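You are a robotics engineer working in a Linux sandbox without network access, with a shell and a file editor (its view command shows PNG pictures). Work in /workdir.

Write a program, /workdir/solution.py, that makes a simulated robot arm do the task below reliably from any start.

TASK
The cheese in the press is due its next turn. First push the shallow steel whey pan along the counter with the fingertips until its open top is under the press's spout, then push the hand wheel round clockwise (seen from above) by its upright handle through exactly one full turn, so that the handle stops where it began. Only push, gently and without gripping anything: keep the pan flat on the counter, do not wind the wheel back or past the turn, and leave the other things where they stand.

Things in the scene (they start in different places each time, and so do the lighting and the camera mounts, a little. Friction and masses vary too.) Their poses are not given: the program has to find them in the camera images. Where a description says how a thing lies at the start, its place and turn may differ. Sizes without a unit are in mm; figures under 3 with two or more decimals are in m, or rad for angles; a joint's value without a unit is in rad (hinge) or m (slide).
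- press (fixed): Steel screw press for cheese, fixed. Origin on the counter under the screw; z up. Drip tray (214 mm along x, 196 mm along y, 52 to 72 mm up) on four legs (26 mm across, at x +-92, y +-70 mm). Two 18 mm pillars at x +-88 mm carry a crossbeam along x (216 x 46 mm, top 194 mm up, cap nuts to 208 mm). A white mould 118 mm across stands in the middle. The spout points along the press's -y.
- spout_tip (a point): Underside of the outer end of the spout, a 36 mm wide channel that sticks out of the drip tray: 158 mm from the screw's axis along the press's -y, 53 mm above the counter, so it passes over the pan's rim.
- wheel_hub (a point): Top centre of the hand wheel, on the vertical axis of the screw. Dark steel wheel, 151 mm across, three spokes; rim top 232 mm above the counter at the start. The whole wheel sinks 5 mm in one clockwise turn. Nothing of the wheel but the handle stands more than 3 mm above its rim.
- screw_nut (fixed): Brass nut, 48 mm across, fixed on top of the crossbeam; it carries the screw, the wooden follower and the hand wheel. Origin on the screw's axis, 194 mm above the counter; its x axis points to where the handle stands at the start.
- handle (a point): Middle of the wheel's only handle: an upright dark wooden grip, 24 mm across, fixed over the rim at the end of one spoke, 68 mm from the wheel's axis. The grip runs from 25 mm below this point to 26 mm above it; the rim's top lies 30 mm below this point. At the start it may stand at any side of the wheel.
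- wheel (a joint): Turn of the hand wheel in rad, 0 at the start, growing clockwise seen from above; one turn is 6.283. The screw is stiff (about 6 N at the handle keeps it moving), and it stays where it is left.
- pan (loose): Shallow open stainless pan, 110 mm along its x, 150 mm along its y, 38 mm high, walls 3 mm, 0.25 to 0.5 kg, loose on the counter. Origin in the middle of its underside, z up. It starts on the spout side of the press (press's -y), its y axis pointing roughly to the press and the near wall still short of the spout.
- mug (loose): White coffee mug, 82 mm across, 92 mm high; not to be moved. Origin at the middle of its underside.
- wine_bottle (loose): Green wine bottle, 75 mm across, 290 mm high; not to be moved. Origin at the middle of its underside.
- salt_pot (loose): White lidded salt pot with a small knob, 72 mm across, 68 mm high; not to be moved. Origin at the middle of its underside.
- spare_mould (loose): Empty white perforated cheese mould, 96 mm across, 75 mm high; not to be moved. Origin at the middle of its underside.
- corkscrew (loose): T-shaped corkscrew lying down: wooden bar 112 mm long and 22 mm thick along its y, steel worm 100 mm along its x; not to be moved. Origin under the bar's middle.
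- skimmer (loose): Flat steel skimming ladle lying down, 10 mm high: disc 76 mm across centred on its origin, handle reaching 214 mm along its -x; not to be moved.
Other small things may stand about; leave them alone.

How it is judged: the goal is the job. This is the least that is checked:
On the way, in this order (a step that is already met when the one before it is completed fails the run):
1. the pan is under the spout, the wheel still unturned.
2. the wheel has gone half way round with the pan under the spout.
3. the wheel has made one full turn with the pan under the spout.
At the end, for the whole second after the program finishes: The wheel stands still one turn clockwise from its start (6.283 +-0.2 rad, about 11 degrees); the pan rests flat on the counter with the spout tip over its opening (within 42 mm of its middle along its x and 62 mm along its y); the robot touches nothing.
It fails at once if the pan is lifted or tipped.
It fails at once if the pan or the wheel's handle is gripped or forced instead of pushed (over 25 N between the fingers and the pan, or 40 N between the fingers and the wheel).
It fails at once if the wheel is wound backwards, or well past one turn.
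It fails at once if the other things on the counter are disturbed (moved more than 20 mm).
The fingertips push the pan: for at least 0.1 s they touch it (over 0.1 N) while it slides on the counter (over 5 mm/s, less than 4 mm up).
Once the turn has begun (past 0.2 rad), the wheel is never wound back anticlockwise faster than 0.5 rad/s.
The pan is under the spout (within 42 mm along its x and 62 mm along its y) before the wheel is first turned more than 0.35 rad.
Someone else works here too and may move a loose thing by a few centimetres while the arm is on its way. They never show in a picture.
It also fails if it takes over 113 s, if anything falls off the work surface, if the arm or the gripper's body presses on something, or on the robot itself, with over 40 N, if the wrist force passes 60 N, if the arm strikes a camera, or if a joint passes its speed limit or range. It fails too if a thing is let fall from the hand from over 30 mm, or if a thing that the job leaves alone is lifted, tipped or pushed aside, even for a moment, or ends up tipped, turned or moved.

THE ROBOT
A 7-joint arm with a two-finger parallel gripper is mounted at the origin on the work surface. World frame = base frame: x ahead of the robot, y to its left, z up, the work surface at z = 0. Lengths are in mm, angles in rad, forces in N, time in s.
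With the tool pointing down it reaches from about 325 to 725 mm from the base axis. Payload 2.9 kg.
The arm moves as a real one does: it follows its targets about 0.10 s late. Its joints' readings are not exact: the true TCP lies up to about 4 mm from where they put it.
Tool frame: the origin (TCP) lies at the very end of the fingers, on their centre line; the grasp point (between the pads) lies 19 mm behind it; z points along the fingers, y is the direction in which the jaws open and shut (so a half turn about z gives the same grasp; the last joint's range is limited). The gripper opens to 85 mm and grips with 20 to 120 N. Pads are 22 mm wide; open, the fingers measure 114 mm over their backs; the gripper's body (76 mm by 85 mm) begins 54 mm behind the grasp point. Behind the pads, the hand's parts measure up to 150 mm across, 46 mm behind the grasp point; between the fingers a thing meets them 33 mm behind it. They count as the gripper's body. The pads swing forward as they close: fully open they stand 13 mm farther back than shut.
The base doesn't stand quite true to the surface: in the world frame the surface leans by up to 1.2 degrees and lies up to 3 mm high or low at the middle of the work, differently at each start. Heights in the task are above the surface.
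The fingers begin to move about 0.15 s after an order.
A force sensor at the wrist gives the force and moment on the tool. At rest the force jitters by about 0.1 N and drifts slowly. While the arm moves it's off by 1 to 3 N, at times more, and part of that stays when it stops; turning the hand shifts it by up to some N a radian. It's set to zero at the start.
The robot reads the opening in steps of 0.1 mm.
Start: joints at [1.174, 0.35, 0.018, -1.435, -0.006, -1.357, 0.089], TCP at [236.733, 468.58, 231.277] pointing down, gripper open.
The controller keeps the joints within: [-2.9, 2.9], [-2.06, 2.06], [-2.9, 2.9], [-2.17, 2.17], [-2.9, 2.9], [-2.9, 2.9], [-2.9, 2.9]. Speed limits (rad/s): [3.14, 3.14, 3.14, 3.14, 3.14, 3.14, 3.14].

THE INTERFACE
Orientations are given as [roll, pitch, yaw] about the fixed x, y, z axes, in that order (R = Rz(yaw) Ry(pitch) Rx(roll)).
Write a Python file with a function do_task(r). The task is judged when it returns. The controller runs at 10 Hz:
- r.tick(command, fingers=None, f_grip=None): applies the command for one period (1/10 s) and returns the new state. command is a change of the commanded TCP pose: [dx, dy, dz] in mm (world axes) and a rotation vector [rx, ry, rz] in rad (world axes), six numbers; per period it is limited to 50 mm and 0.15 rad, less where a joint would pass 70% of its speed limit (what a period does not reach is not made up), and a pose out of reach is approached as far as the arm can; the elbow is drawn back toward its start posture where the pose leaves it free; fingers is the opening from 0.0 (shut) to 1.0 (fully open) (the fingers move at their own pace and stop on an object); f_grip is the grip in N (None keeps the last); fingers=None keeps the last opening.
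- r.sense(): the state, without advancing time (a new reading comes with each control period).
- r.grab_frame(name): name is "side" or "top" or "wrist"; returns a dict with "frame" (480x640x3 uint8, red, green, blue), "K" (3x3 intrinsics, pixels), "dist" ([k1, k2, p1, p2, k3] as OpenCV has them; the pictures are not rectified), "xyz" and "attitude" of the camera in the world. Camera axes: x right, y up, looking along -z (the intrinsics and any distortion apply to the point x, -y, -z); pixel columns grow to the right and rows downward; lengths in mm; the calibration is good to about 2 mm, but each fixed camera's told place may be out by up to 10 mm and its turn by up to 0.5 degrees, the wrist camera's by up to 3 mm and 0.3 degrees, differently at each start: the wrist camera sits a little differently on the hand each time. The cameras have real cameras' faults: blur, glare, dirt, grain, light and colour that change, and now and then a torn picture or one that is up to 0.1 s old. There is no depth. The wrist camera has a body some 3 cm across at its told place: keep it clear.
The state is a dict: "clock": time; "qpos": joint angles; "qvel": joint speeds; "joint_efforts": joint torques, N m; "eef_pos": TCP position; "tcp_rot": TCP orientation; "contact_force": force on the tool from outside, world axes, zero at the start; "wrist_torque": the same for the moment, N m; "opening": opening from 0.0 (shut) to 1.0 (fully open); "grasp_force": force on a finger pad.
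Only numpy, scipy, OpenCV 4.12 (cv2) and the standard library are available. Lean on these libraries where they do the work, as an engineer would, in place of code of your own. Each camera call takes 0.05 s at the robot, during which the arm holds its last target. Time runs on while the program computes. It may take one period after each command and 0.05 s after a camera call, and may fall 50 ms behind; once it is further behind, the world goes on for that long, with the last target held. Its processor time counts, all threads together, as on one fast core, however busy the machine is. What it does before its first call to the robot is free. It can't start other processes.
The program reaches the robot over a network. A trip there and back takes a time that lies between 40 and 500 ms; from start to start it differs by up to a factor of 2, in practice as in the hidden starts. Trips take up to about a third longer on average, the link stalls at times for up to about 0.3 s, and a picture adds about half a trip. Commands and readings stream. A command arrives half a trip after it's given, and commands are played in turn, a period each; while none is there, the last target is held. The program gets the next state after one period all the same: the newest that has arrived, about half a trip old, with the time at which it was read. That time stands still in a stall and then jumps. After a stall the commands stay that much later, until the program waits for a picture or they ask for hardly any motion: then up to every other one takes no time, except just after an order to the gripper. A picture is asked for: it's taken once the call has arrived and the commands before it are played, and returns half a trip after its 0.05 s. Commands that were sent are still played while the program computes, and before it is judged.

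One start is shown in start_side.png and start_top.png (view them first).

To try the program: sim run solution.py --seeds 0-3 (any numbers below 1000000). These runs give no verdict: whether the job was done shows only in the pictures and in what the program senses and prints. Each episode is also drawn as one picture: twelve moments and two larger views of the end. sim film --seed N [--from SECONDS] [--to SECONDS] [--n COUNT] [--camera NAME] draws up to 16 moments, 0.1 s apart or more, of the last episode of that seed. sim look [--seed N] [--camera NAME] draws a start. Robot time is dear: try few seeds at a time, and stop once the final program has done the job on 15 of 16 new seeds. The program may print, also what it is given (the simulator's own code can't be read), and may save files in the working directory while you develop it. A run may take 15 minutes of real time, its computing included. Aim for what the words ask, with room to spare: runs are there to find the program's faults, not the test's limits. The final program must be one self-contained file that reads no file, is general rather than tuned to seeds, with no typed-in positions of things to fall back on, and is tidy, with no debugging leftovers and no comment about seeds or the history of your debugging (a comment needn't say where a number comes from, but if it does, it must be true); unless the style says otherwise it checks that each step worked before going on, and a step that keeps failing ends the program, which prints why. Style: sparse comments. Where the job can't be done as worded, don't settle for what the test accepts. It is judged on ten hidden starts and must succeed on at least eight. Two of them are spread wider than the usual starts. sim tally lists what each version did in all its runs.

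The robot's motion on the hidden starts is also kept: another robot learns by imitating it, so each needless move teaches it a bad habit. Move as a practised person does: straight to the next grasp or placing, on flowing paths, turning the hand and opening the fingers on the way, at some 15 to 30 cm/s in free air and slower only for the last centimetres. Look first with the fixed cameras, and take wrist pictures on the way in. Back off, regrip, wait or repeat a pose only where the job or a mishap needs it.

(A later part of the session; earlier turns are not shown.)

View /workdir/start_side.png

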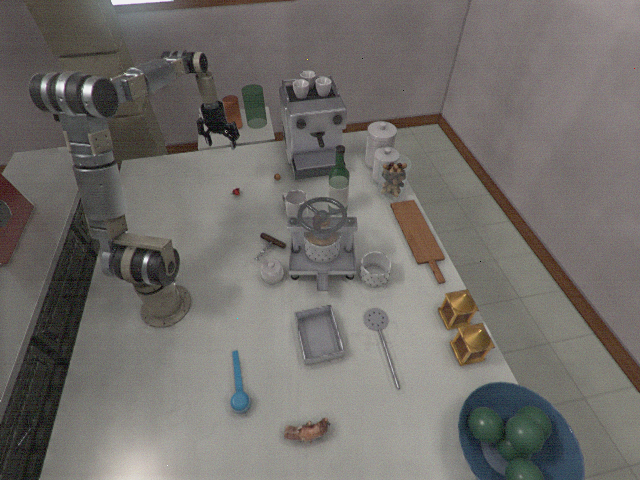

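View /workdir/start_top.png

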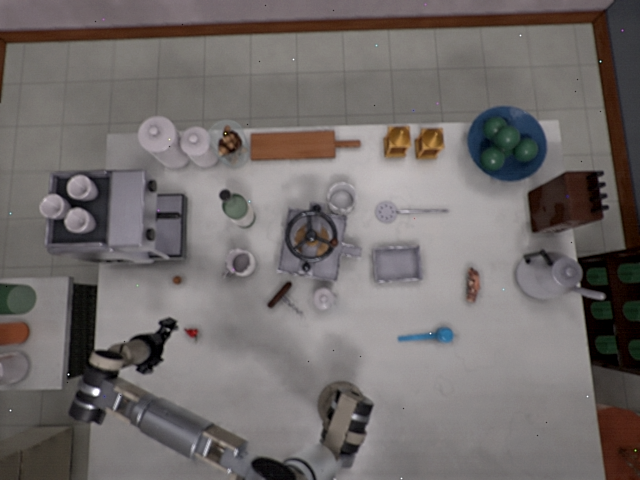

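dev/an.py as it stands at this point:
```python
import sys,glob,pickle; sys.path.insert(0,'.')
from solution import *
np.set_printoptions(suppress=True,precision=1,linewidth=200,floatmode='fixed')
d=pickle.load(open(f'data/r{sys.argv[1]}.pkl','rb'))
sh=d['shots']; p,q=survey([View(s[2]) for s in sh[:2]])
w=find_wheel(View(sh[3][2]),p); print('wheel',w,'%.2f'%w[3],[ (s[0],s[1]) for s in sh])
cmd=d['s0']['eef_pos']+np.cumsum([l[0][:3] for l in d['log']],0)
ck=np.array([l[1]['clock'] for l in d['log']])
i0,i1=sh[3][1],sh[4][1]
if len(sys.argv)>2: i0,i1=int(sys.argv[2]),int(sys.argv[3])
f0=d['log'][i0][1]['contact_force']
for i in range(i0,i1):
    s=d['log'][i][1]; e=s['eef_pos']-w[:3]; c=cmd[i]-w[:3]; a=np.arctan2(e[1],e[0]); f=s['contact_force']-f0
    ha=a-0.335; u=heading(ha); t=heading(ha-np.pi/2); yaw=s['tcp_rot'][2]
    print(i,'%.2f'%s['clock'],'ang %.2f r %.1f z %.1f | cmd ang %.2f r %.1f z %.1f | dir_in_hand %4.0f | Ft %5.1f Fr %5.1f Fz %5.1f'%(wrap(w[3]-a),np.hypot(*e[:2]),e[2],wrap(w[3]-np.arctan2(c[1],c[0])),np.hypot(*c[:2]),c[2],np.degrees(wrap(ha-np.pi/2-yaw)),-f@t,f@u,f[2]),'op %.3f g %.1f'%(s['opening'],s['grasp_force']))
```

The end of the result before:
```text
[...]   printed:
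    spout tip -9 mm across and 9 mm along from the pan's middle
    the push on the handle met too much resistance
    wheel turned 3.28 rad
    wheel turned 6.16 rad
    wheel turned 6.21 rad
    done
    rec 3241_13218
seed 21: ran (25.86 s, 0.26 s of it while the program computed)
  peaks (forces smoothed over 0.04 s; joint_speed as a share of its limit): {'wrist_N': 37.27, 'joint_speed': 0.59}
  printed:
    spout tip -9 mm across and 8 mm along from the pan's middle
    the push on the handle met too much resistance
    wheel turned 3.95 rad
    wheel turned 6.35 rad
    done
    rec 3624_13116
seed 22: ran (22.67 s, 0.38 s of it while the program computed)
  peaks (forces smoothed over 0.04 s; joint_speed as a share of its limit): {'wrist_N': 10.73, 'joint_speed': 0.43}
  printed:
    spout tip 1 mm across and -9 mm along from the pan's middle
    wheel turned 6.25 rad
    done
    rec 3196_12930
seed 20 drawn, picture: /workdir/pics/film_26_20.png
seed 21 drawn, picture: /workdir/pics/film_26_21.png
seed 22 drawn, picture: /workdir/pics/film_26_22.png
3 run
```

```bash
cd /workdir; sed -i "s/'op %.3f g %.1f'%(s\['opening'\],s\['grasp_force'\])/'g %.1f q7 %.2f'%(s['grasp_force'],s['qpos'][6])/" dev/an.py; for k in 3241_13218 3624_13116 3196_12930; do python3 dev/an.py $k | awk 'NR==1||(NR>12&&NR%2==0)'; done
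```

```text
wheel [612.2  61.9   0.0   2.8] 2.82 [('top', 0), ('side', 0), ('wrist', 46), ('wrist', 98), ('wrist', 166), ('wrist', 229), ('wrist', 265)]
110 12.58 ang -0.58 r 80.1 z 305.6 | cmd ang -0.51 r 85.0 z 278.8 | dir_in_hand  -61 | Ft   2.9 Fr   2.4 Fz  -0.4 g 0.0 q7 -2.34
112 12.78 ang -0.50 r 82.8 z 284.1 | cmd ang -0.49 r 84.1 z 261.8 | dir_in_hand  -77 | Ft   2.5 Fr   1.3 Fz  -1.9 g 0.0 q7 -2.53
114 12.98 ang -0.52 r 83.2 z 268.7 | cmd ang -0.40 r 80.6 z 253.7 | dir_in_hand  -83 | Ft   4.2 Fr   0.6 Fz   0.1 g 0.0 q7 -2.65
116 13.18 ang -0.46 r 80.7 z 258.0 | cmd ang -0.28 r 77.6 z 253.7 | dir_in_hand  -90 | Ft   3.5 Fr   1.1 Fz  -1.1 g 0.0 q7 -2.70
118 13.38 ang -0.34 r 80.1 z 253.1 | cmd ang -0.15 r 76.5 z 253.6 | dir_in_hand  -96 | Ft   6.2 Fr  -0.5 Fz   0.2 g 1.0 q7 -2.67
120 13.57 ang -0.25 r 78.9 z 252.8 | cmd ang -0.00 r 76.1 z 253.5 | dir_in_hand  -99 | Ft  10.3 Fr   5.4 Fz   2.7 g 3.8 q7 -2.62
122 13.79 ang -0.08 r 78.2 z 252.6 | cmd ang 0.19 r 75.8 z 253.4 | dir_in_hand -102 | Ft  11.2 Fr   4.4 Fz   3.0 g 3.8 q7 -2.49
124 13.98 ang 0.10 r 77.7 z 252.3 | cmd ang 0.42 r 75.4 z 253.2 | dir_in_hand -104 | Ft  10.0 Fr   4.0 Fz   2.0 g 3.7 q7 -2.32
126 14.18 ang 0.33 r 77.2 z 252.1 | cmd ang 0.64 r 75.0 z 253.0 | dir_in_hand -106 | Ft  10.2 Fr   2.5 Fz   1.6 g 3.6 q7 -2.12
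128 14.38 ang 0.56 r 76.6 z 251.9 | cmd ang 0.87 r 74.6 z 252.8 | dir_in_hand -108 | Ft   7.5 Fr   0.6 Fz   0.9 g 3.3 q7 -1.91
130 14.55 ang 0.75 r 76.3 z 251.8 | cmd ang 1.10 r 74.2 z 252.6 | dir_in_hand -109 | Ft   8.2 Fr  -1.1 Fz   1.2 g 3.1 q7 -1.73
132 14.79 ang 0.99 r 75.7 z 251.7 | cmd ang 1.32 r 73.8 z 252.4 | dir_in_hand -110 | Ft   7.4 Fr  -3.5 Fz   1.6 g 3.0 q7 -1.53
134 14.97 ang 1.18 r 75.4 z 251.6 | cmd ang 1.55 r 73.4 z 252.3 | dir_in_hand -112 | Ft   6.2 Fr  -4.7 Fz   2.6 g 2.7 q7 -1.36
136 15.19 ang 1.40 r 81.3 z 250.2 | cmd ang 1.78 r 73.0 z 252.1 | dir_in_hand -112 | Ft   5.0 Fr  -1.2 Fz  -0.3 g 1.8 q7 -1.16
138 15.38 ang 1.57 r 84.7 z 250.2 | cmd ang 2.02 r 72.6 z 251.9 | dir_in_hand -111 | Ft   5.1 Fr  -0.1 Fz   1.4 g 2.5 q7 -0.99
140 15.59 ang 1.77 r 84.6 z 250.3 | cmd ang 2.25 r 72.2 z 251.7 | dir_in_hand -111 | Ft   7.0 Fr   2.0 Fz   1.7 g 3.2 q7 -0.80
142 15.78 ang 1.96 r 84.5 z 250.4 | cmd ang 2.48 r 71.9 z 251.5 | dir_in_hand -111 | Ft   5.3 Fr   4.3 Fz   1.4 g 3.9 q7 -0.63
144 15.98 ang 2.15 r 84.2 z 250.6 | cmd ang 2.72 r 71.5 z 251.3 | dir_in_hand -111 | Ft   7.6 Fr  11.7 Fz   2.7 g 6.4 q7 -0.47
146 16.19 ang 2.36 r 84.0 z 250.9 | cmd ang 2.95 r 71.2 z 251.1 | dir_in_hand -111 | Ft  10.3 Fr  22.9 Fz  -0.4 g 11.4 q7 -0.29
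148 16.39 ang 2.57 r 83.5 z 251.3 | cmd ang 3.04 r 71.1 z 251.6 | dir_in_hand -112 | Ft  13.1 Fr  39.8 Fz  -4.4 g 17.9 q7 -0.12
150 16.59 ang 2.89 r 81.3 z 250.6 | cmd ang 2.89 r 72.3 z 259.2 | dir_in_hand -119 | Ft   9.4 Fr  21.2 Fz   6.7 g 7.7 q7 0.03
152 16.79 ang 2.95 r 78.2 z 251.3 | cmd ang 2.85 r 72.8 z 278.6 | dir_in_hand -121 | Ft   2.9 Fr  19.2 Fz  -8.1 g 6.1 q7 0.06
154 16.98 ang 2.73 r 72.2 z 267.7 | cmd ang 2.85 r 72.2 z 302.1 | dir_in_hand -108 | Ft   0.1 Fr   4.1 Fz  -0.6 g 0.0 q7 0.08
156 17.18 ang 2.70 r 72.5 z 288.7 | cmd ang 2.88 r 57.0 z 321.3 | dir_in_hand -107 | Ft   0.7 Fr   3.4 Fz  -0.3 g 0.0 q7 0.09
158 17.38 ang 2.80 r 67.4 z 307.7 | cmd ang 2.98 r 29.2 z 326.8 | dir_in_hand -112 | Ft   1.0 Fr   5.9 Fz  -1.9 g 0.0 q7 0.10
160 17.58 ang 2.87 r 43.6 z 321.3 | cmd ang -1.97 r 6.3 z 331.4 | dir_in_hand -116 | Ft   0.4 Fr   4.3 Fz  -0.2 g 0.0 q7 0.10
162 17.78 ang 3.07 r 15.8 z 327.0 | cmd ang -0.71 r 19.1 z 334.3 | dir_in_hand -127 | Ft   1.5 Fr   2.2 Fz   0.0 g 0.0 q7 0.10
164 17.99 ang -0.80 r 11.4 z 331.9 | cmd ang -0.68 r 21.2 z 334.7 | dir_in_hand   94 | Ft   0.4 Fr  -2.9 Fz   0.0 g 0.0 q7 0.10
wheel [587.2 116.4  -2.2   3.7] 3.70 [('top', 0), ('side', 0), ('wrist', 44), ('wrist', 95), ('wrist', 167), ('wrist', 225)]
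107 12.20 ang -0.54 r 84.4 z 293.0 | cmd ang -0.44 r 87.4 z 262.4 | dir_in_hand  -20 | Ft  -1.3 Fr   0.3 Fz  -0.5 g 0.0 q7 -2.46
109 12.40 ang -0.53 r 84.4 z 273.4 | cmd ang -0.38 r 85.4 z 249.4 | dir_in_hand  -29 | Ft   0.5 Fr  -0.0 Fz   0.1 g 0.0 q7 -2.60
111 12.58 ang -0.50 r 84.2 z 259.6 | cmd ang -0.26 r 82.1 z 248.4 | dir_in_hand  -35 | Ft  -0.0 Fr   0.1 Fz   0.5 g 0.0 q7 -2.68
113 12.79 ang -0.40 r 81.3 z 253.2 | cmd ang -0.15 r 81.2 z 248.3 | dir_in_hand  -42 | Ft  -1.0 Fr  -0.6 Fz  -0.4 g 0.0 q7 -2.69
115 13.00 ang -0.33 r 79.6 z 254.1 | cmd ang -0.02 r 81.0 z 248.2 | dir_in_hand  -44 | Ft   6.3 Fr  -0.4 Fz  -3.4 g 2.7 q7 -2.63
117 13.20 ang -0.20 r 78.9 z 254.0 | cmd ang 0.15 r 81.3 z 248.1 | dir_in_hand  -46 | Ft   6.5 Fr   0.5 Fz  -2.3 g 3.0 q7 -2.54
119 13.39 ang -0.05 r 78.7 z 253.9 | cmd ang 0.35 r 81.4 z 247.9 | dir_in_hand  -47 | Ft   5.2 Fr  -0.5 Fz  -2.8 g 3.0 q7 -2.39
121 13.60 ang 0.15 r 78.1 z 253.7 | cmd ang 0.56 r 81.2 z 247.7 | dir_in_hand  -49 | Ft   7.6 Fr   3.4 Fz  -2.0 g 3.5 q7 -2.20
123 13.80 ang 0.38 r 77.9 z 253.6 | cmd ang 0.76 r 80.8 z 247.5 | dir_in_hand  -50 | Ft   5.1 Fr  -2.3 Fz  -6.1 g 2.8 q7 -1.97
125 14.00 ang 0.61 r 76.9 z 253.2 | cmd ang 0.97 r 80.0 z 247.4 | dir_in_hand  -53 | Ft   6.3 Fr   2.0 Fz  -4.3 g 3.5 q7 -1.76
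127 14.20 ang 0.86 r 76.3 z 252.7 | cmd ang 1.18 r 79.0 z 247.2 | dir_in_hand  -55 | Ft   5.7 Fr   0.2 Fz  -3.9 g 3.2 q7 -1.53
129 14.40 ang 1.09 r 75.5 z 252.2 | cmd ang 1.40 r 77.8 z 247.0 | dir_in_hand  -57 | Ft   6.4 Fr   1.4 Fz  -5.2 g 3.2 q7 -1.33
131 14.60 ang 1.32 r 75.2 z 251.9 | cmd ang 1.62 r 76.3 z 246.8 | dir_in_hand  -59 | Ft   5.2 Fr  -0.3 Fz  -5.7 g 2.9 q7 -1.11
133 14.80 ang 1.56 r 75.3 z 252.1 | cmd ang 1.84 r 74.7 z 246.6 | dir_in_hand  -61 | Ft   6.0 Fr  -2.5 Fz  -3.0 g 2.5 q7 -0.91
135 15.00 ang 1.79 r 75.6 z 252.1 | cmd ang 2.06 r 72.9 z 246.4 | dir_in_hand  -63 | Ft   4.5 Fr  -2.4 Fz  -1.8 g 2.4 q7 -0.71
137 15.19 ang 2.01 r 78.4 z 252.7 | cmd ang 2.30 r 71.1 z 246.3 | dir_in_hand  -65 | Ft   5.8 Fr  -1.4 Fz  -0.7 g 2.1 q7 -0.53
139 15.40 ang 2.20 r 82.8 z 252.6 | cmd ang 2.53 r 69.4 z 246.1 | dir_in_hand  -65 | Ft   4.5 Fr  -1.7 Fz  -0.1 g 2.4 q7 -0.34
141 15.60 ang 2.40 r 83.0 z 252.3 | cmd ang 2.78 r 67.8 z 245.9 | dir_in_hand  -64 | Ft   4.3 Fr  -0.2 Fz  -2.3 g 2.8 q7 -0.16
143 15.80 ang 2.59 r 83.2 z 252.1 | cmd ang 3.03 r 66.4 z 245.7 | dir_in_hand  -64 | Ft   5.8 Fr   4.8 Fz  -0.1 g 3.7 q7 0.02
145 16.00 ang 2.79 r 83.3 z 251.9 | cmd ang -3.00 r 65.2 z 245.5 | dir_in_hand  -64 | Ft   6.5 Fr   6.8 Fz  -2.5 g 4.8 q7 0.19
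147 16.19 ang 2.97 r 83.6 z 251.8 | cmd ang -2.74 r 64.4 z 245.3 | dir_in_hand  -64 | Ft   8.7 Fr  15.3 Fz  -4.9 g 7.0 q7 0.36
149 16.40 ang -3.12 r 83.5 z 252.0 | cmd ang -2.48 r 64.0 z 245.1 | dir_in_hand  -63 | Ft  11.6 Fr  33.4 Fz  -7.0 g 12.8 q7 0.54
151 16.60 ang -2.84 r 78.1 z 253.0 | cmd ang -2.62 r 64.5 z 247.3 | dir_in_hand  -67 | Ft   7.9 Fr  20.7 Fz  -1.7 g 7.9 q7 0.72
153 16.80 ang -2.68 r 75.8 z 252.6 | cmd ang -2.72 r 65.7 z 262.3 | dir_in_hand  -71 | Ft   5.2 Fr  12.1 Fz   2.4 g 5.2 q7 0.79
155 17.00 ang -2.78 r 70.1 z 263.3 | cmd ang -2.73 r 65.9 z 283.5 | dir_in_hand  -65 | Ft  -0.4 Fr   1.3 Fz  -0.3 g 0.0 q7 0.82
157 17.20 ang -2.80 r 71.3 z 283.7 | cmd ang -2.77 r 63.2 z 307.9 | dir_in_hand  -64 | Ft  -1.1 Fr   1.3 Fz   0.3 g 0.0 q7 0.83
159 17.40 ang -2.73 r 70.2 z 307.0 | cmd ang -3.08 r 49.9 z 321.8 | dir_in_hand  -67 | Ft  -1.3 Fr   0.6 Fz  -0.6 g 0.0 q7 0.84
161 17.60 ang -2.87 r 61.8 z 321.7 | cmd ang 2.61 r 44.5 z 327.5 | dir_in_hand  -59 | Ft  -3.0 Fr   0.9 Fz  -0.0 g 0.0 q7 0.86
163 17.79 ang 2.95 r 49.1 z 330.6 | cmd ang 2.24 r 49.8 z 331.2 | dir_in_hand  -32 | Ft  -1.7 Fr  -0.6 Fz  -0.0 g 0.0 q7 0.89
165 18.00 ang 2.41 r 54.3 z 335.9 | cmd ang 2.20 r 50.9 z 331.6 | dir_in_hand   -2 | Ft  -2.1 Fr  -0.0 Fz   0.0 g 0.0 q7 0.92
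wheel [468.5 103.2  -4.5   2.2] 2.19 [('top', 0), ('side', 0), ('wrist', 44), ('wrist', 96), ('wrist', 189)]
108 12.88 ang -0.67 r 68.9 z 316.4 | cmd ang -0.50 r 89.3 z 281.3 | dir_in_hand -101 | Ft  -0.5 Fr   0.0 Fz  -0.6 g 0.0 q7 -2.29
110 13.07 ang -0.52 r 81.2 z 296.9 | cmd ang -0.49 r 88.5 z 263.5 | dir_in_hand -122 | Ft  -0.3 Fr   0.1 Fz  -1.2 g 0.0 q7 -2.47
112 13.28 ang -0.49 r 83.6 z 278.3 | cmd ang -0.41 r 85.3 z 253.7 | dir_in_hand -131 | Ft  -0.4 Fr   0.5 Fz  -0.0 g 0.0 q7 -2.61
114 13.48 ang -0.45 r 82.4 z 263.1 | cmd ang -0.30 r 82.0 z 253.7 | dir_in_hand -139 | Ft  -0.3 Fr  -0.3 Fz  -0.4 g 0.0 q7 -2.70
116 13.68 ang -0.39 r 80.8 z 253.7 | cmd ang -0.18 r 80.8 z 253.6 | dir_in_hand -144 | Ft  -1.5 Fr  -0.5 Fz  -0.5 g 0.0 q7 -2.71
118 13.88 ang -0.27 r 77.5 z 253.2 | cmd ang -0.04 r 80.2 z 253.5 | dir_in_hand -148 | Ft   4.7 Fr   2.3 Fz   4.0 g 3.3 q7 -2.67
120 14.08 ang -0.13 r 76.8 z 253.0 | cmd ang 0.14 r 79.5 z 253.4 | dir_in_hand -152 | Ft   5.0 Fr   0.6 Fz   1.3 g 3.0 q7 -2.58
122 14.28 ang 0.03 r 76.5 z 252.8 | cmd ang 0.36 r 78.6 z 253.2 | dir_in_hand -153 | Ft   5.7 Fr   0.4 Fz   0.8 g 2.8 q7 -2.44
124 14.48 ang 0.24 r 76.3 z 252.5 | cmd ang 0.58 r 77.4 z 253.0 | dir_in_hand -154 | Ft   4.6 Fr  -0.5 Fz   1.4 g 2.4 q7 -2.24
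126 14.68 ang 0.46 r 75.9 z 252.2 | cmd ang 0.80 r 76.2 z 252.8 | dir_in_hand -155 | Ft   5.8 Fr  -0.5 Fz   0.0 g 2.3 q7 -2.06
128 14.87 ang 0.68 r 75.3 z 251.9 | cmd ang 1.02 r 74.8 z 252.6 | dir_in_hand -157 | Ft   6.5 Fr  -1.8 Fz   0.1 g 2.4 q7 -1.89
130 15.07 ang 0.90 r 74.9 z 251.6 | cmd ang 1.25 r 73.4 z 252.5 | dir_in_hand -159 | Ft   6.0 Fr  -0.7 Fz  -0.4 g 2.2 q7 -1.72
132 15.28 ang 1.11 r 76.1 z 251.4 | cmd ang 1.48 r 72.1 z 252.3 | dir_in_hand -159 | Ft   6.3 Fr  -1.7 Fz  -1.3 g 2.2 q7 -1.54
134 15.48 ang 1.33 r 76.2 z 251.2 | cmd ang 1.72 r 70.8 z 252.1 | dir_in_hand -160 | Ft   6.0 Fr  -2.3 Fz  -0.8 g 2.3 q7 -1.37
136 15.68 ang 1.55 r 75.9 z 251.0 | cmd ang 1.96 r 69.6 z 251.9 | dir_in_hand -161 | Ft   4.8 Fr  -1.1 Fz  -1.9 g 2.6 q7 -1.21
138 15.88 ang 1.77 r 75.6 z 250.9 | cmd ang 2.20 r 68.6 z 251.7 | dir_in_hand -162 | Ft   7.5 Fr  -2.2 Fz  -1.4 g 2.7 q7 -1.05
140 16.08 ang 2.00 r 74.8 z 250.9 | cmd ang 2.45 r 67.8 z 251.5 | dir_in_hand -164 | Ft   7.5 Fr   2.0 Fz  -1.6 g 3.7 q7 -0.90
142 16.28 ang 2.22 r 74.4 z 251.7 | cmd ang 2.70 r 67.3 z 251.3 | dir_in_hand -165 | Ft   5.6 Fr  -1.2 Fz  -3.8 g 2.9 q7 -0.73
144 16.48 ang 2.45 r 74.3 z 251.2 | cmd ang 2.95 r 67.0 z 251.2 | dir_in_hand -166 | Ft   5.5 Fr  -2.1 Fz   5.2 g 2.9 q7 -0.55
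146 16.68 ang 2.69 r 73.6 z 251.2 | cmd ang -3.08 r 67.0 z 251.0 | dir_in_hand -168 | Ft   7.8 Fr  -2.3 Fz   3.5 g 3.2 q7 -0.39
148 16.88 ang 2.93 r 73.1 z 251.2 | cmd ang -2.83 r 67.2 z 250.8 | dir_in_hand -170 | Ft   6.8 Fr  -2.4 Fz   3.2 g 3.0 q7 -0.20
150 17.08 ang -3.10 r 72.6 z 251.2 | cmd ang -2.58 r 67.7 z 250.6 | dir_in_hand -172 | Ft   6.7 Fr  -1.2 Fz   3.5 g 3.1 q7 -0.01
152 17.28 ang -2.86 r 72.2 z 251.2 | cmd ang -2.33 r 68.3 z 250.4 | dir_in_hand -174 | Ft   5.6 Fr  -1.9 Fz   2.1 g 3.1 q7 0.19
154 17.48 ang -2.63 r 71.9 z 251.2 | cmd ang -2.08 r 69.0 z 250.2 | dir_in_hand -175 | Ft   4.9 Fr  -2.7 Fz   0.5 g 3.0 q7 0.41
156 17.67 ang -2.41 r 71.7 z 251.1 | cmd ang -1.84 r 69.7 z 250.0 | dir_in_hand -176 | Ft   7.3 Fr  -2.7 Fz   1.1 g 3.1 q7 0.61
158 17.88 ang -2.18 r 71.9 z 251.1 | cmd ang -1.60 r 70.4 z 249.8 | dir_in_hand -177 | Ft   5.2 Fr  -2.0 Fz   0.6 g 3.2 q7 0.86
160 18.07 ang -1.96 r 72.1 z 251.1 | cmd ang -1.36 r 71.0 z 249.6 | dir_in_hand -177 | Ft   2.8 Fr  -1.8 Fz  -2.3 g 2.9 q7 1.11
162 18.28 ang -1.75 r 72.4 z 251.0 | cmd ang -1.13 r 71.4 z 249.4 | dir_in_hand -176 | Ft   4.0 Fr   0.4 Fz  -1.9 g 3.3 q7 1.37
164 18.48 ang -1.53 r 71.6 z 250.7 | cmd ang -0.89 r 71.7 z 249.2 | dir_in_hand -177 | Ft   6.9 Fr   4.8 Fz   1.9 g 4.1 q7 1.62
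166 18.68 ang -1.28 r 67.5 z 250.2 | cmd ang -0.66 r 71.7 z 249.0 | dir_in_hand -179 | Ft   7.1 Fr   5.9 Fz   2.6 g 3.9 q7 1.87
168 18.88 ang -1.03 r 65.9 z 249.5 | cmd ang -0.49 r 71.5 z 248.9 | dir_in_hand  179 | Ft   5.7 Fr   5.4 Fz   3.0 g 3.7 q7 2.13
170 19.07 ang -0.78 r 63.7 z 248.9 | cmd ang -0.38 r 71.3 z 248.8 | dir_in_hand  175 | Ft   6.7 Fr   4.3 Fz   3.3 g 3.6 q7 2.34
172 19.27 ang -0.58 r 62.5 z 248.5 | cmd ang -0.31 r 71.2 z 248.7 | dir_in_hand  172 | Ft   5.1 Fr   3.7 Fz   1.9 g 3.2 q7 2.49
174 19.48 ang -0.45 r 62.1 z 248.4 | cmd ang -0.32 r 71.2 z 249.3 | dir_in_hand  169 | Ft   4.5 Fr   1.6 Fz   0.2 g 3.1 q7 2.59
176 19.68 ang -0.38 r 61.9 z 248.3 | cmd ang -0.48 r 72.5 z 256.8 | dir_in_hand  168 | Ft   4.2 Fr   0.4 Fz   0.0 g 2.9 q7 2.64
178 19.88 ang -0.39 r 62.9 z 250.6 | cmd ang -0.51 r 73.1 z 276.0 | dir_in_hand  168 | Ft  -1.9 Fr  -0.2 Fz  -0.1 g 0.0 q7 2.65
180 20.07 ang -0.51 r 68.9 z 261.4 | cmd ang -0.51 r 73.1 z 298.8 | dir_in_hand  175 | Ft  -0.3 Fr   0.5 Fz  -1.9 g 0.0 q7 2.65
182 20.27 ang -0.52 r 69.0 z 283.1 | cmd ang -0.41 r 71.6 z 323.6 | dir_in_hand  176 | Ft  -0.9 Fr   0.3 Fz   0.4 g 0.0 q7 2.65
184 20.48 ang -0.50 r 68.3 z 308.8 | cmd ang -0.11 r 71.6 z 335.8 | dir_in_hand  175 | Ft  -1.5 Fr   0.4 Fz   0.4 g 0.0 q7 2.66
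186 20.68 ang -0.31 r 65.6 z 331.9 | cmd ang 0.01 r 73.4 z 339.2 | dir_in_hand  164 | Ft  -2.4 Fr  -0.1 Fz   0.9 g 0.0 q7 2.67
188 20.88 ang -0.05 r 66.9 z 340.3 | cmd ang 0.01 r 73.4 z 339.2 | dir_in_hand  149 | Ft  -1.3 Fr   1.2 Fz  -0.3 g 0.0 q7 2.68
```

```bash
cd /workdir; sim film --seed 20 --from 13.4 --to 16.2 --n 8 --camera wrist; sim film --seed 21 --from 13.0 --to 16.2 --n 8 --camera wrist; python3 dev/an.py 3241_13218 126 150;  python3 dev/an.py 3624_13116 130 150
```

```text
picture: /workdir/pics/part_1_20.png
picture: /workdir/pics/part_2_21.png
wheel [612.2  61.9   0.0   2.8] 2.82 [('top', 0), ('side', 0), ('wrist', 46), ('wrist', 98), ('wrist', 166), ('wrist', 229), ('wrist', 265)]
126 14.18 ang 0.33 r 77.2 z 252.1 | cmd ang 0.64 r 75.0 z 253.0 | dir_in_hand -106 | Ft   0.0 Fr   0.0 Fz   0.0 g 3.6 q7 -2.12
127 14.29 ang 0.45 r 76.8 z 252.0 | cmd ang 0.76 r 74.8 z 252.9 | dir_in_hand -107 | Ft   0.2 Fr   2.3 Fz  -0.7 g 3.4 q7 -2.00
128 14.38 ang 0.56 r 76.6 z 251.9 | cmd ang 0.87 r 74.6 z 252.8 | dir_in_hand -108 | Ft  -3.0 Fr   0.4 Fz  -0.7 g 3.3 q7 -1.91
129 14.47 ang 0.66 r 76.4 z 251.8 | cmd ang 0.98 r 74.4 z 252.7 | dir_in_hand -109 | Ft  -3.5 Fr   0.7 Fz   1.4 g 3.2 q7 -1.82
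130 14.55 ang 0.75 r 76.3 z 251.8 | cmd ang 1.10 r 74.2 z 252.6 | dir_in_hand -109 | Ft  -2.2 Fr   0.7 Fz  -0.4 g 3.1 q7 -1.73
131 14.68 ang 0.90 r 75.9 z 251.7 | cmd ang 1.21 r 74.0 z 252.5 | dir_in_hand -110 | Ft  -3.4 Fr   0.1 Fz   2.0 g 3.0 q7 -1.61
132 14.79 ang 0.99 r 75.7 z 251.7 | cmd ang 1.32 r 73.8 z 252.4 | dir_in_hand -110 | Ft  -2.2 Fr   0.7 Fz  -0.1 g 3.0 q7 -1.53
133 14.89 ang 1.09 r 75.5 z 251.6 | cmd ang 1.44 r 73.6 z 252.4 | dir_in_hand -111 | Ft  -1.4 Fr   1.5 Fz   1.6 g 2.8 q7 -1.44
134 14.97 ang 1.18 r 75.4 z 251.6 | cmd ang 1.55 r 73.4 z 252.3 | dir_in_hand -112 | Ft  -2.4 Fr   1.4 Fz   0.9 g 2.7 q7 -1.36
135 15.09 ang 1.31 r 77.6 z 250.7 | cmd ang 1.67 r 73.2 z 252.2 | dir_in_hand -112 | Ft  -0.8 Fr   3.9 Fz  -2.4 g 2.3 q7 -1.25
136 15.19 ang 1.40 r 81.3 z 250.2 | cmd ang 1.78 r 73.0 z 252.1 | dir_in_hand -112 | Ft  -2.1 Fr   6.6 Fz  -1.9 g 1.8 q7 -1.16
137 15.28 ang 1.48 r 84.6 z 250.2 | cmd ang 1.90 r 72.8 z 252.0 | dir_in_hand -112 | Ft   2.6 Fr  10.4 Fz  -0.2 g 4.0 q7 -1.08
138 15.38 ang 1.57 r 84.7 z 250.2 | cmd ang 2.02 r 72.6 z 251.9 | dir_in_hand -111 | Ft  -0.6 Fr   8.7 Fz  -0.2 g 2.5 q7 -0.99
139 15.47 ang 1.66 r 84.6 z 250.3 | cmd ang 2.13 r 72.4 z 251.8 | dir_in_hand -111 | Ft   1.7 Fr  10.3 Fz   0.3 g 2.7 q7 -0.91
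140 15.59 ang 1.77 r 84.6 z 250.3 | cmd ang 2.25 r 72.2 z 251.7 | dir_in_hand -111 | Ft   3.2 Fr  11.8 Fz   0.1 g 3.2 q7 -0.80
141 15.68 ang 1.86 r 84.5 z 250.4 | cmd ang 2.37 r 72.1 z 251.6 | dir_in_hand -111 | Ft   2.4 Fr  13.4 Fz  -0.4 g 3.9 q7 -0.72
142 15.78 ang 1.96 r 84.5 z 250.4 | cmd ang 2.48 r 71.9 z 251.5 | dir_in_hand -111 | Ft   3.3 Fr  14.6 Fz  -0.2 g 3.9 q7 -0.63
143 15.88 ang 2.06 r 84.3 z 250.5 | cmd ang 2.60 r 71.7 z 251.4 | dir_in_hand -111 | Ft   7.3 Fr  18.0 Fz   1.0 g 5.1 q7 -0.56
144 15.98 ang 2.15 r 84.2 z 250.6 | cmd ang 2.72 r 71.5 z 251.3 | dir_in_hand -111 | Ft   7.7 Fr  22.2 Fz   1.1 g 6.4 q7 -0.47
145 16.09 ang 2.26 r 84.2 z 250.8 | cmd ang 2.84 r 71.4 z 251.2 | dir_in_hand -111 | Ft  11.1 Fr  25.2 Fz  -1.0 g 8.2 q7 -0.38
146 16.19 ang 2.36 r 84.0 z 250.9 | cmd ang 2.95 r 71.2 z 251.1 | dir_in_hand -111 | Ft  12.5 Fr  33.2 Fz  -2.1 g 11.4 q7 -0.29
147 16.29 ang 2.46 r 83.8 z 251.1 | cmd ang 3.07 r 71.0 z 251.0 | dir_in_hand -111 | Ft  15.4 Fr  43.8 Fz  -2.5 g 16.2 q7 -0.21
148 16.39 ang 2.57 r 83.5 z 251.3 | cmd ang 3.04 r 71.1 z 251.6 | dir_in_hand -112 | Ft  17.5 Fr  49.4 Fz  -6.0 g 17.9 q7 -0.12
149 16.48 ang 2.71 r 83.0 z 251.2 | cmd ang 2.95 r 71.5 z 253.3 | dir_in_hand -114 | Ft  19.7 Fr  48.6 Fz  -1.2 g 18.1 q7 -0.04
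wheel [587.2 116.4  -2.2   3.7] 3.70 [('top', 0), ('side', 0), ('wrist', 44), ('wrist', 95), ('wrist', 167), ('wrist', 225)]
130 14.50 ang 1.20 r 75.3 z 252.0 | cmd ang 1.51 r 77.1 z 246.9 | dir_in_hand  -58 | Ft   0.0 Fr   0.0 Fz   0.0 g 3.2 q7 -1.22
131 14.60 ang 1.32 r 75.2 z 251.9 | cmd ang 1.62 r 76.3 z 246.8 | dir_in_hand  -59 | Ft   0.1 Fr  -0.2 Fz  -0.9 g 2.9 q7 -1.11
132 14.70 ang 1.44 r 75.1 z 251.9 | cmd ang 1.73 r 75.5 z 246.7 | dir_in_hand  -60 | Ft   1.3 Fr  -0.9 Fz   0.6 g 2.7 q7 -1.01
133 14.80 ang 1.56 r 75.3 z 252.1 | cmd ang 1.84 r 74.7 z 246.6 | dir_in_hand  -61 | Ft   1.1 Fr  -1.1 Fz   1.8 g 2.5 q7 -0.91
134 14.90 ang 1.68 r 75.6 z 252.2 | cmd ang 1.95 r 73.8 z 246.5 | dir_in_hand  -62 | Ft   2.0 Fr   1.0 Fz   2.3 g 2.4 q7 -0.81
135 15.00 ang 1.79 r 75.6 z 252.1 | cmd ang 2.06 r 72.9 z 246.4 | dir_in_hand  -63 | Ft   0.0 Fr   0.1 Fz   3.1 g 2.4 q7 -0.71
136 15.09 ang 1.90 r 76.0 z 252.2 | cmd ang 2.18 r 72.0 z 246.4 | dir_in_hand  -64 | Ft   1.2 Fr   1.6 Fz   3.5 g 2.3 q7 -0.63
137 15.19 ang 2.01 r 78.4 z 252.7 | cmd ang 2.30 r 71.1 z 246.3 | dir_in_hand  -65 | Ft   1.9 Fr   1.9 Fz   4.2 g 2.1 q7 -0.53
138 15.30 ang 2.10 r 82.7 z 252.8 | cmd ang 2.42 r 70.3 z 246.2 | dir_in_hand  -65 | Ft   2.6 Fr   4.0 Fz   4.3 g 2.9 q7 -0.43
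139 15.40 ang 2.20 r 82.8 z 252.6 | cmd ang 2.53 r 69.4 z 246.1 | dir_in_hand  -65 | Ft   1.4 Fr   2.4 Fz   4.8 g 2.4 q7 -0.34
140 15.50 ang 2.30 r 82.9 z 252.4 | cmd ang 2.66 r 68.6 z 246.0 | dir_in_hand  -64 | Ft   2.5 Fr   2.9 Fz   5.2 g 2.5 q7 -0.25
141 15.60 ang 2.40 r 83.0 z 252.3 | cmd ang 2.78 r 67.8 z 245.9 | dir_in_hand  -64 | Ft   2.0 Fr   4.3 Fz   2.5 g 2.8 q7 -0.16
142 15.70 ang 2.49 r 83.1 z 252.2 | cmd ang 2.90 r 67.1 z 245.8 | dir_in_hand  -64 | Ft   1.5 Fr   8.4 Fz   4.5 g 3.2 q7 -0.07
143 15.80 ang 2.59 r 83.2 z 252.1 | cmd ang 3.03 r 66.4 z 245.7 | dir_in_hand  -64 | Ft   4.4 Fr   9.7 Fz   4.7 g 3.7 q7 0.02
144 15.88 ang 2.67 r 83.2 z 252.0 | cmd ang -3.13 r 65.8 z 245.6 | dir_in_hand  -65 | Ft   5.0 Fr  10.1 Fz   4.2 g 3.7 q7 0.09
145 16.00 ang 2.79 r 83.3 z 251.9 | cmd ang -3.00 r 65.2 z 245.5 | dir_in_hand  -64 | Ft   6.1 Fr  11.9 Fz   2.3 g 4.8 q7 0.19
146 16.10 ang 2.89 r 83.5 z 251.9 | cmd ang -2.87 r 64.8 z 245.4 | dir_in_hand  -64 | Ft   7.1 Fr  15.8 Fz   2.0 g 5.8 q7 0.28
147 16.19 ang 2.97 r 83.6 z 251.8 | cmd ang -2.74 r 64.4 z 245.3 | dir_in_hand  -64 | Ft   9.3 Fr  20.4 Fz  -0.1 g 7.0 q7 0.36
148 16.29 ang 3.07 r 83.6 z 251.9 | cmd ang -2.61 r 64.2 z 245.2 | dir_in_hand  -64 | Ft  10.1 Fr  27.3 Fz  -2.0 g 9.0 q7 0.45
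149 16.40 ang -3.12 r 83.5 z 252.0 | cmd ang -2.48 r 64.0 z 245.1 | dir_in_hand  -63 | Ft  13.1 Fr  38.3 Fz  -2.2 g 12.8 q7 0.54
```

View /workdir/pics/part_1_20.png

View /workdir/pics/part_2_21.png

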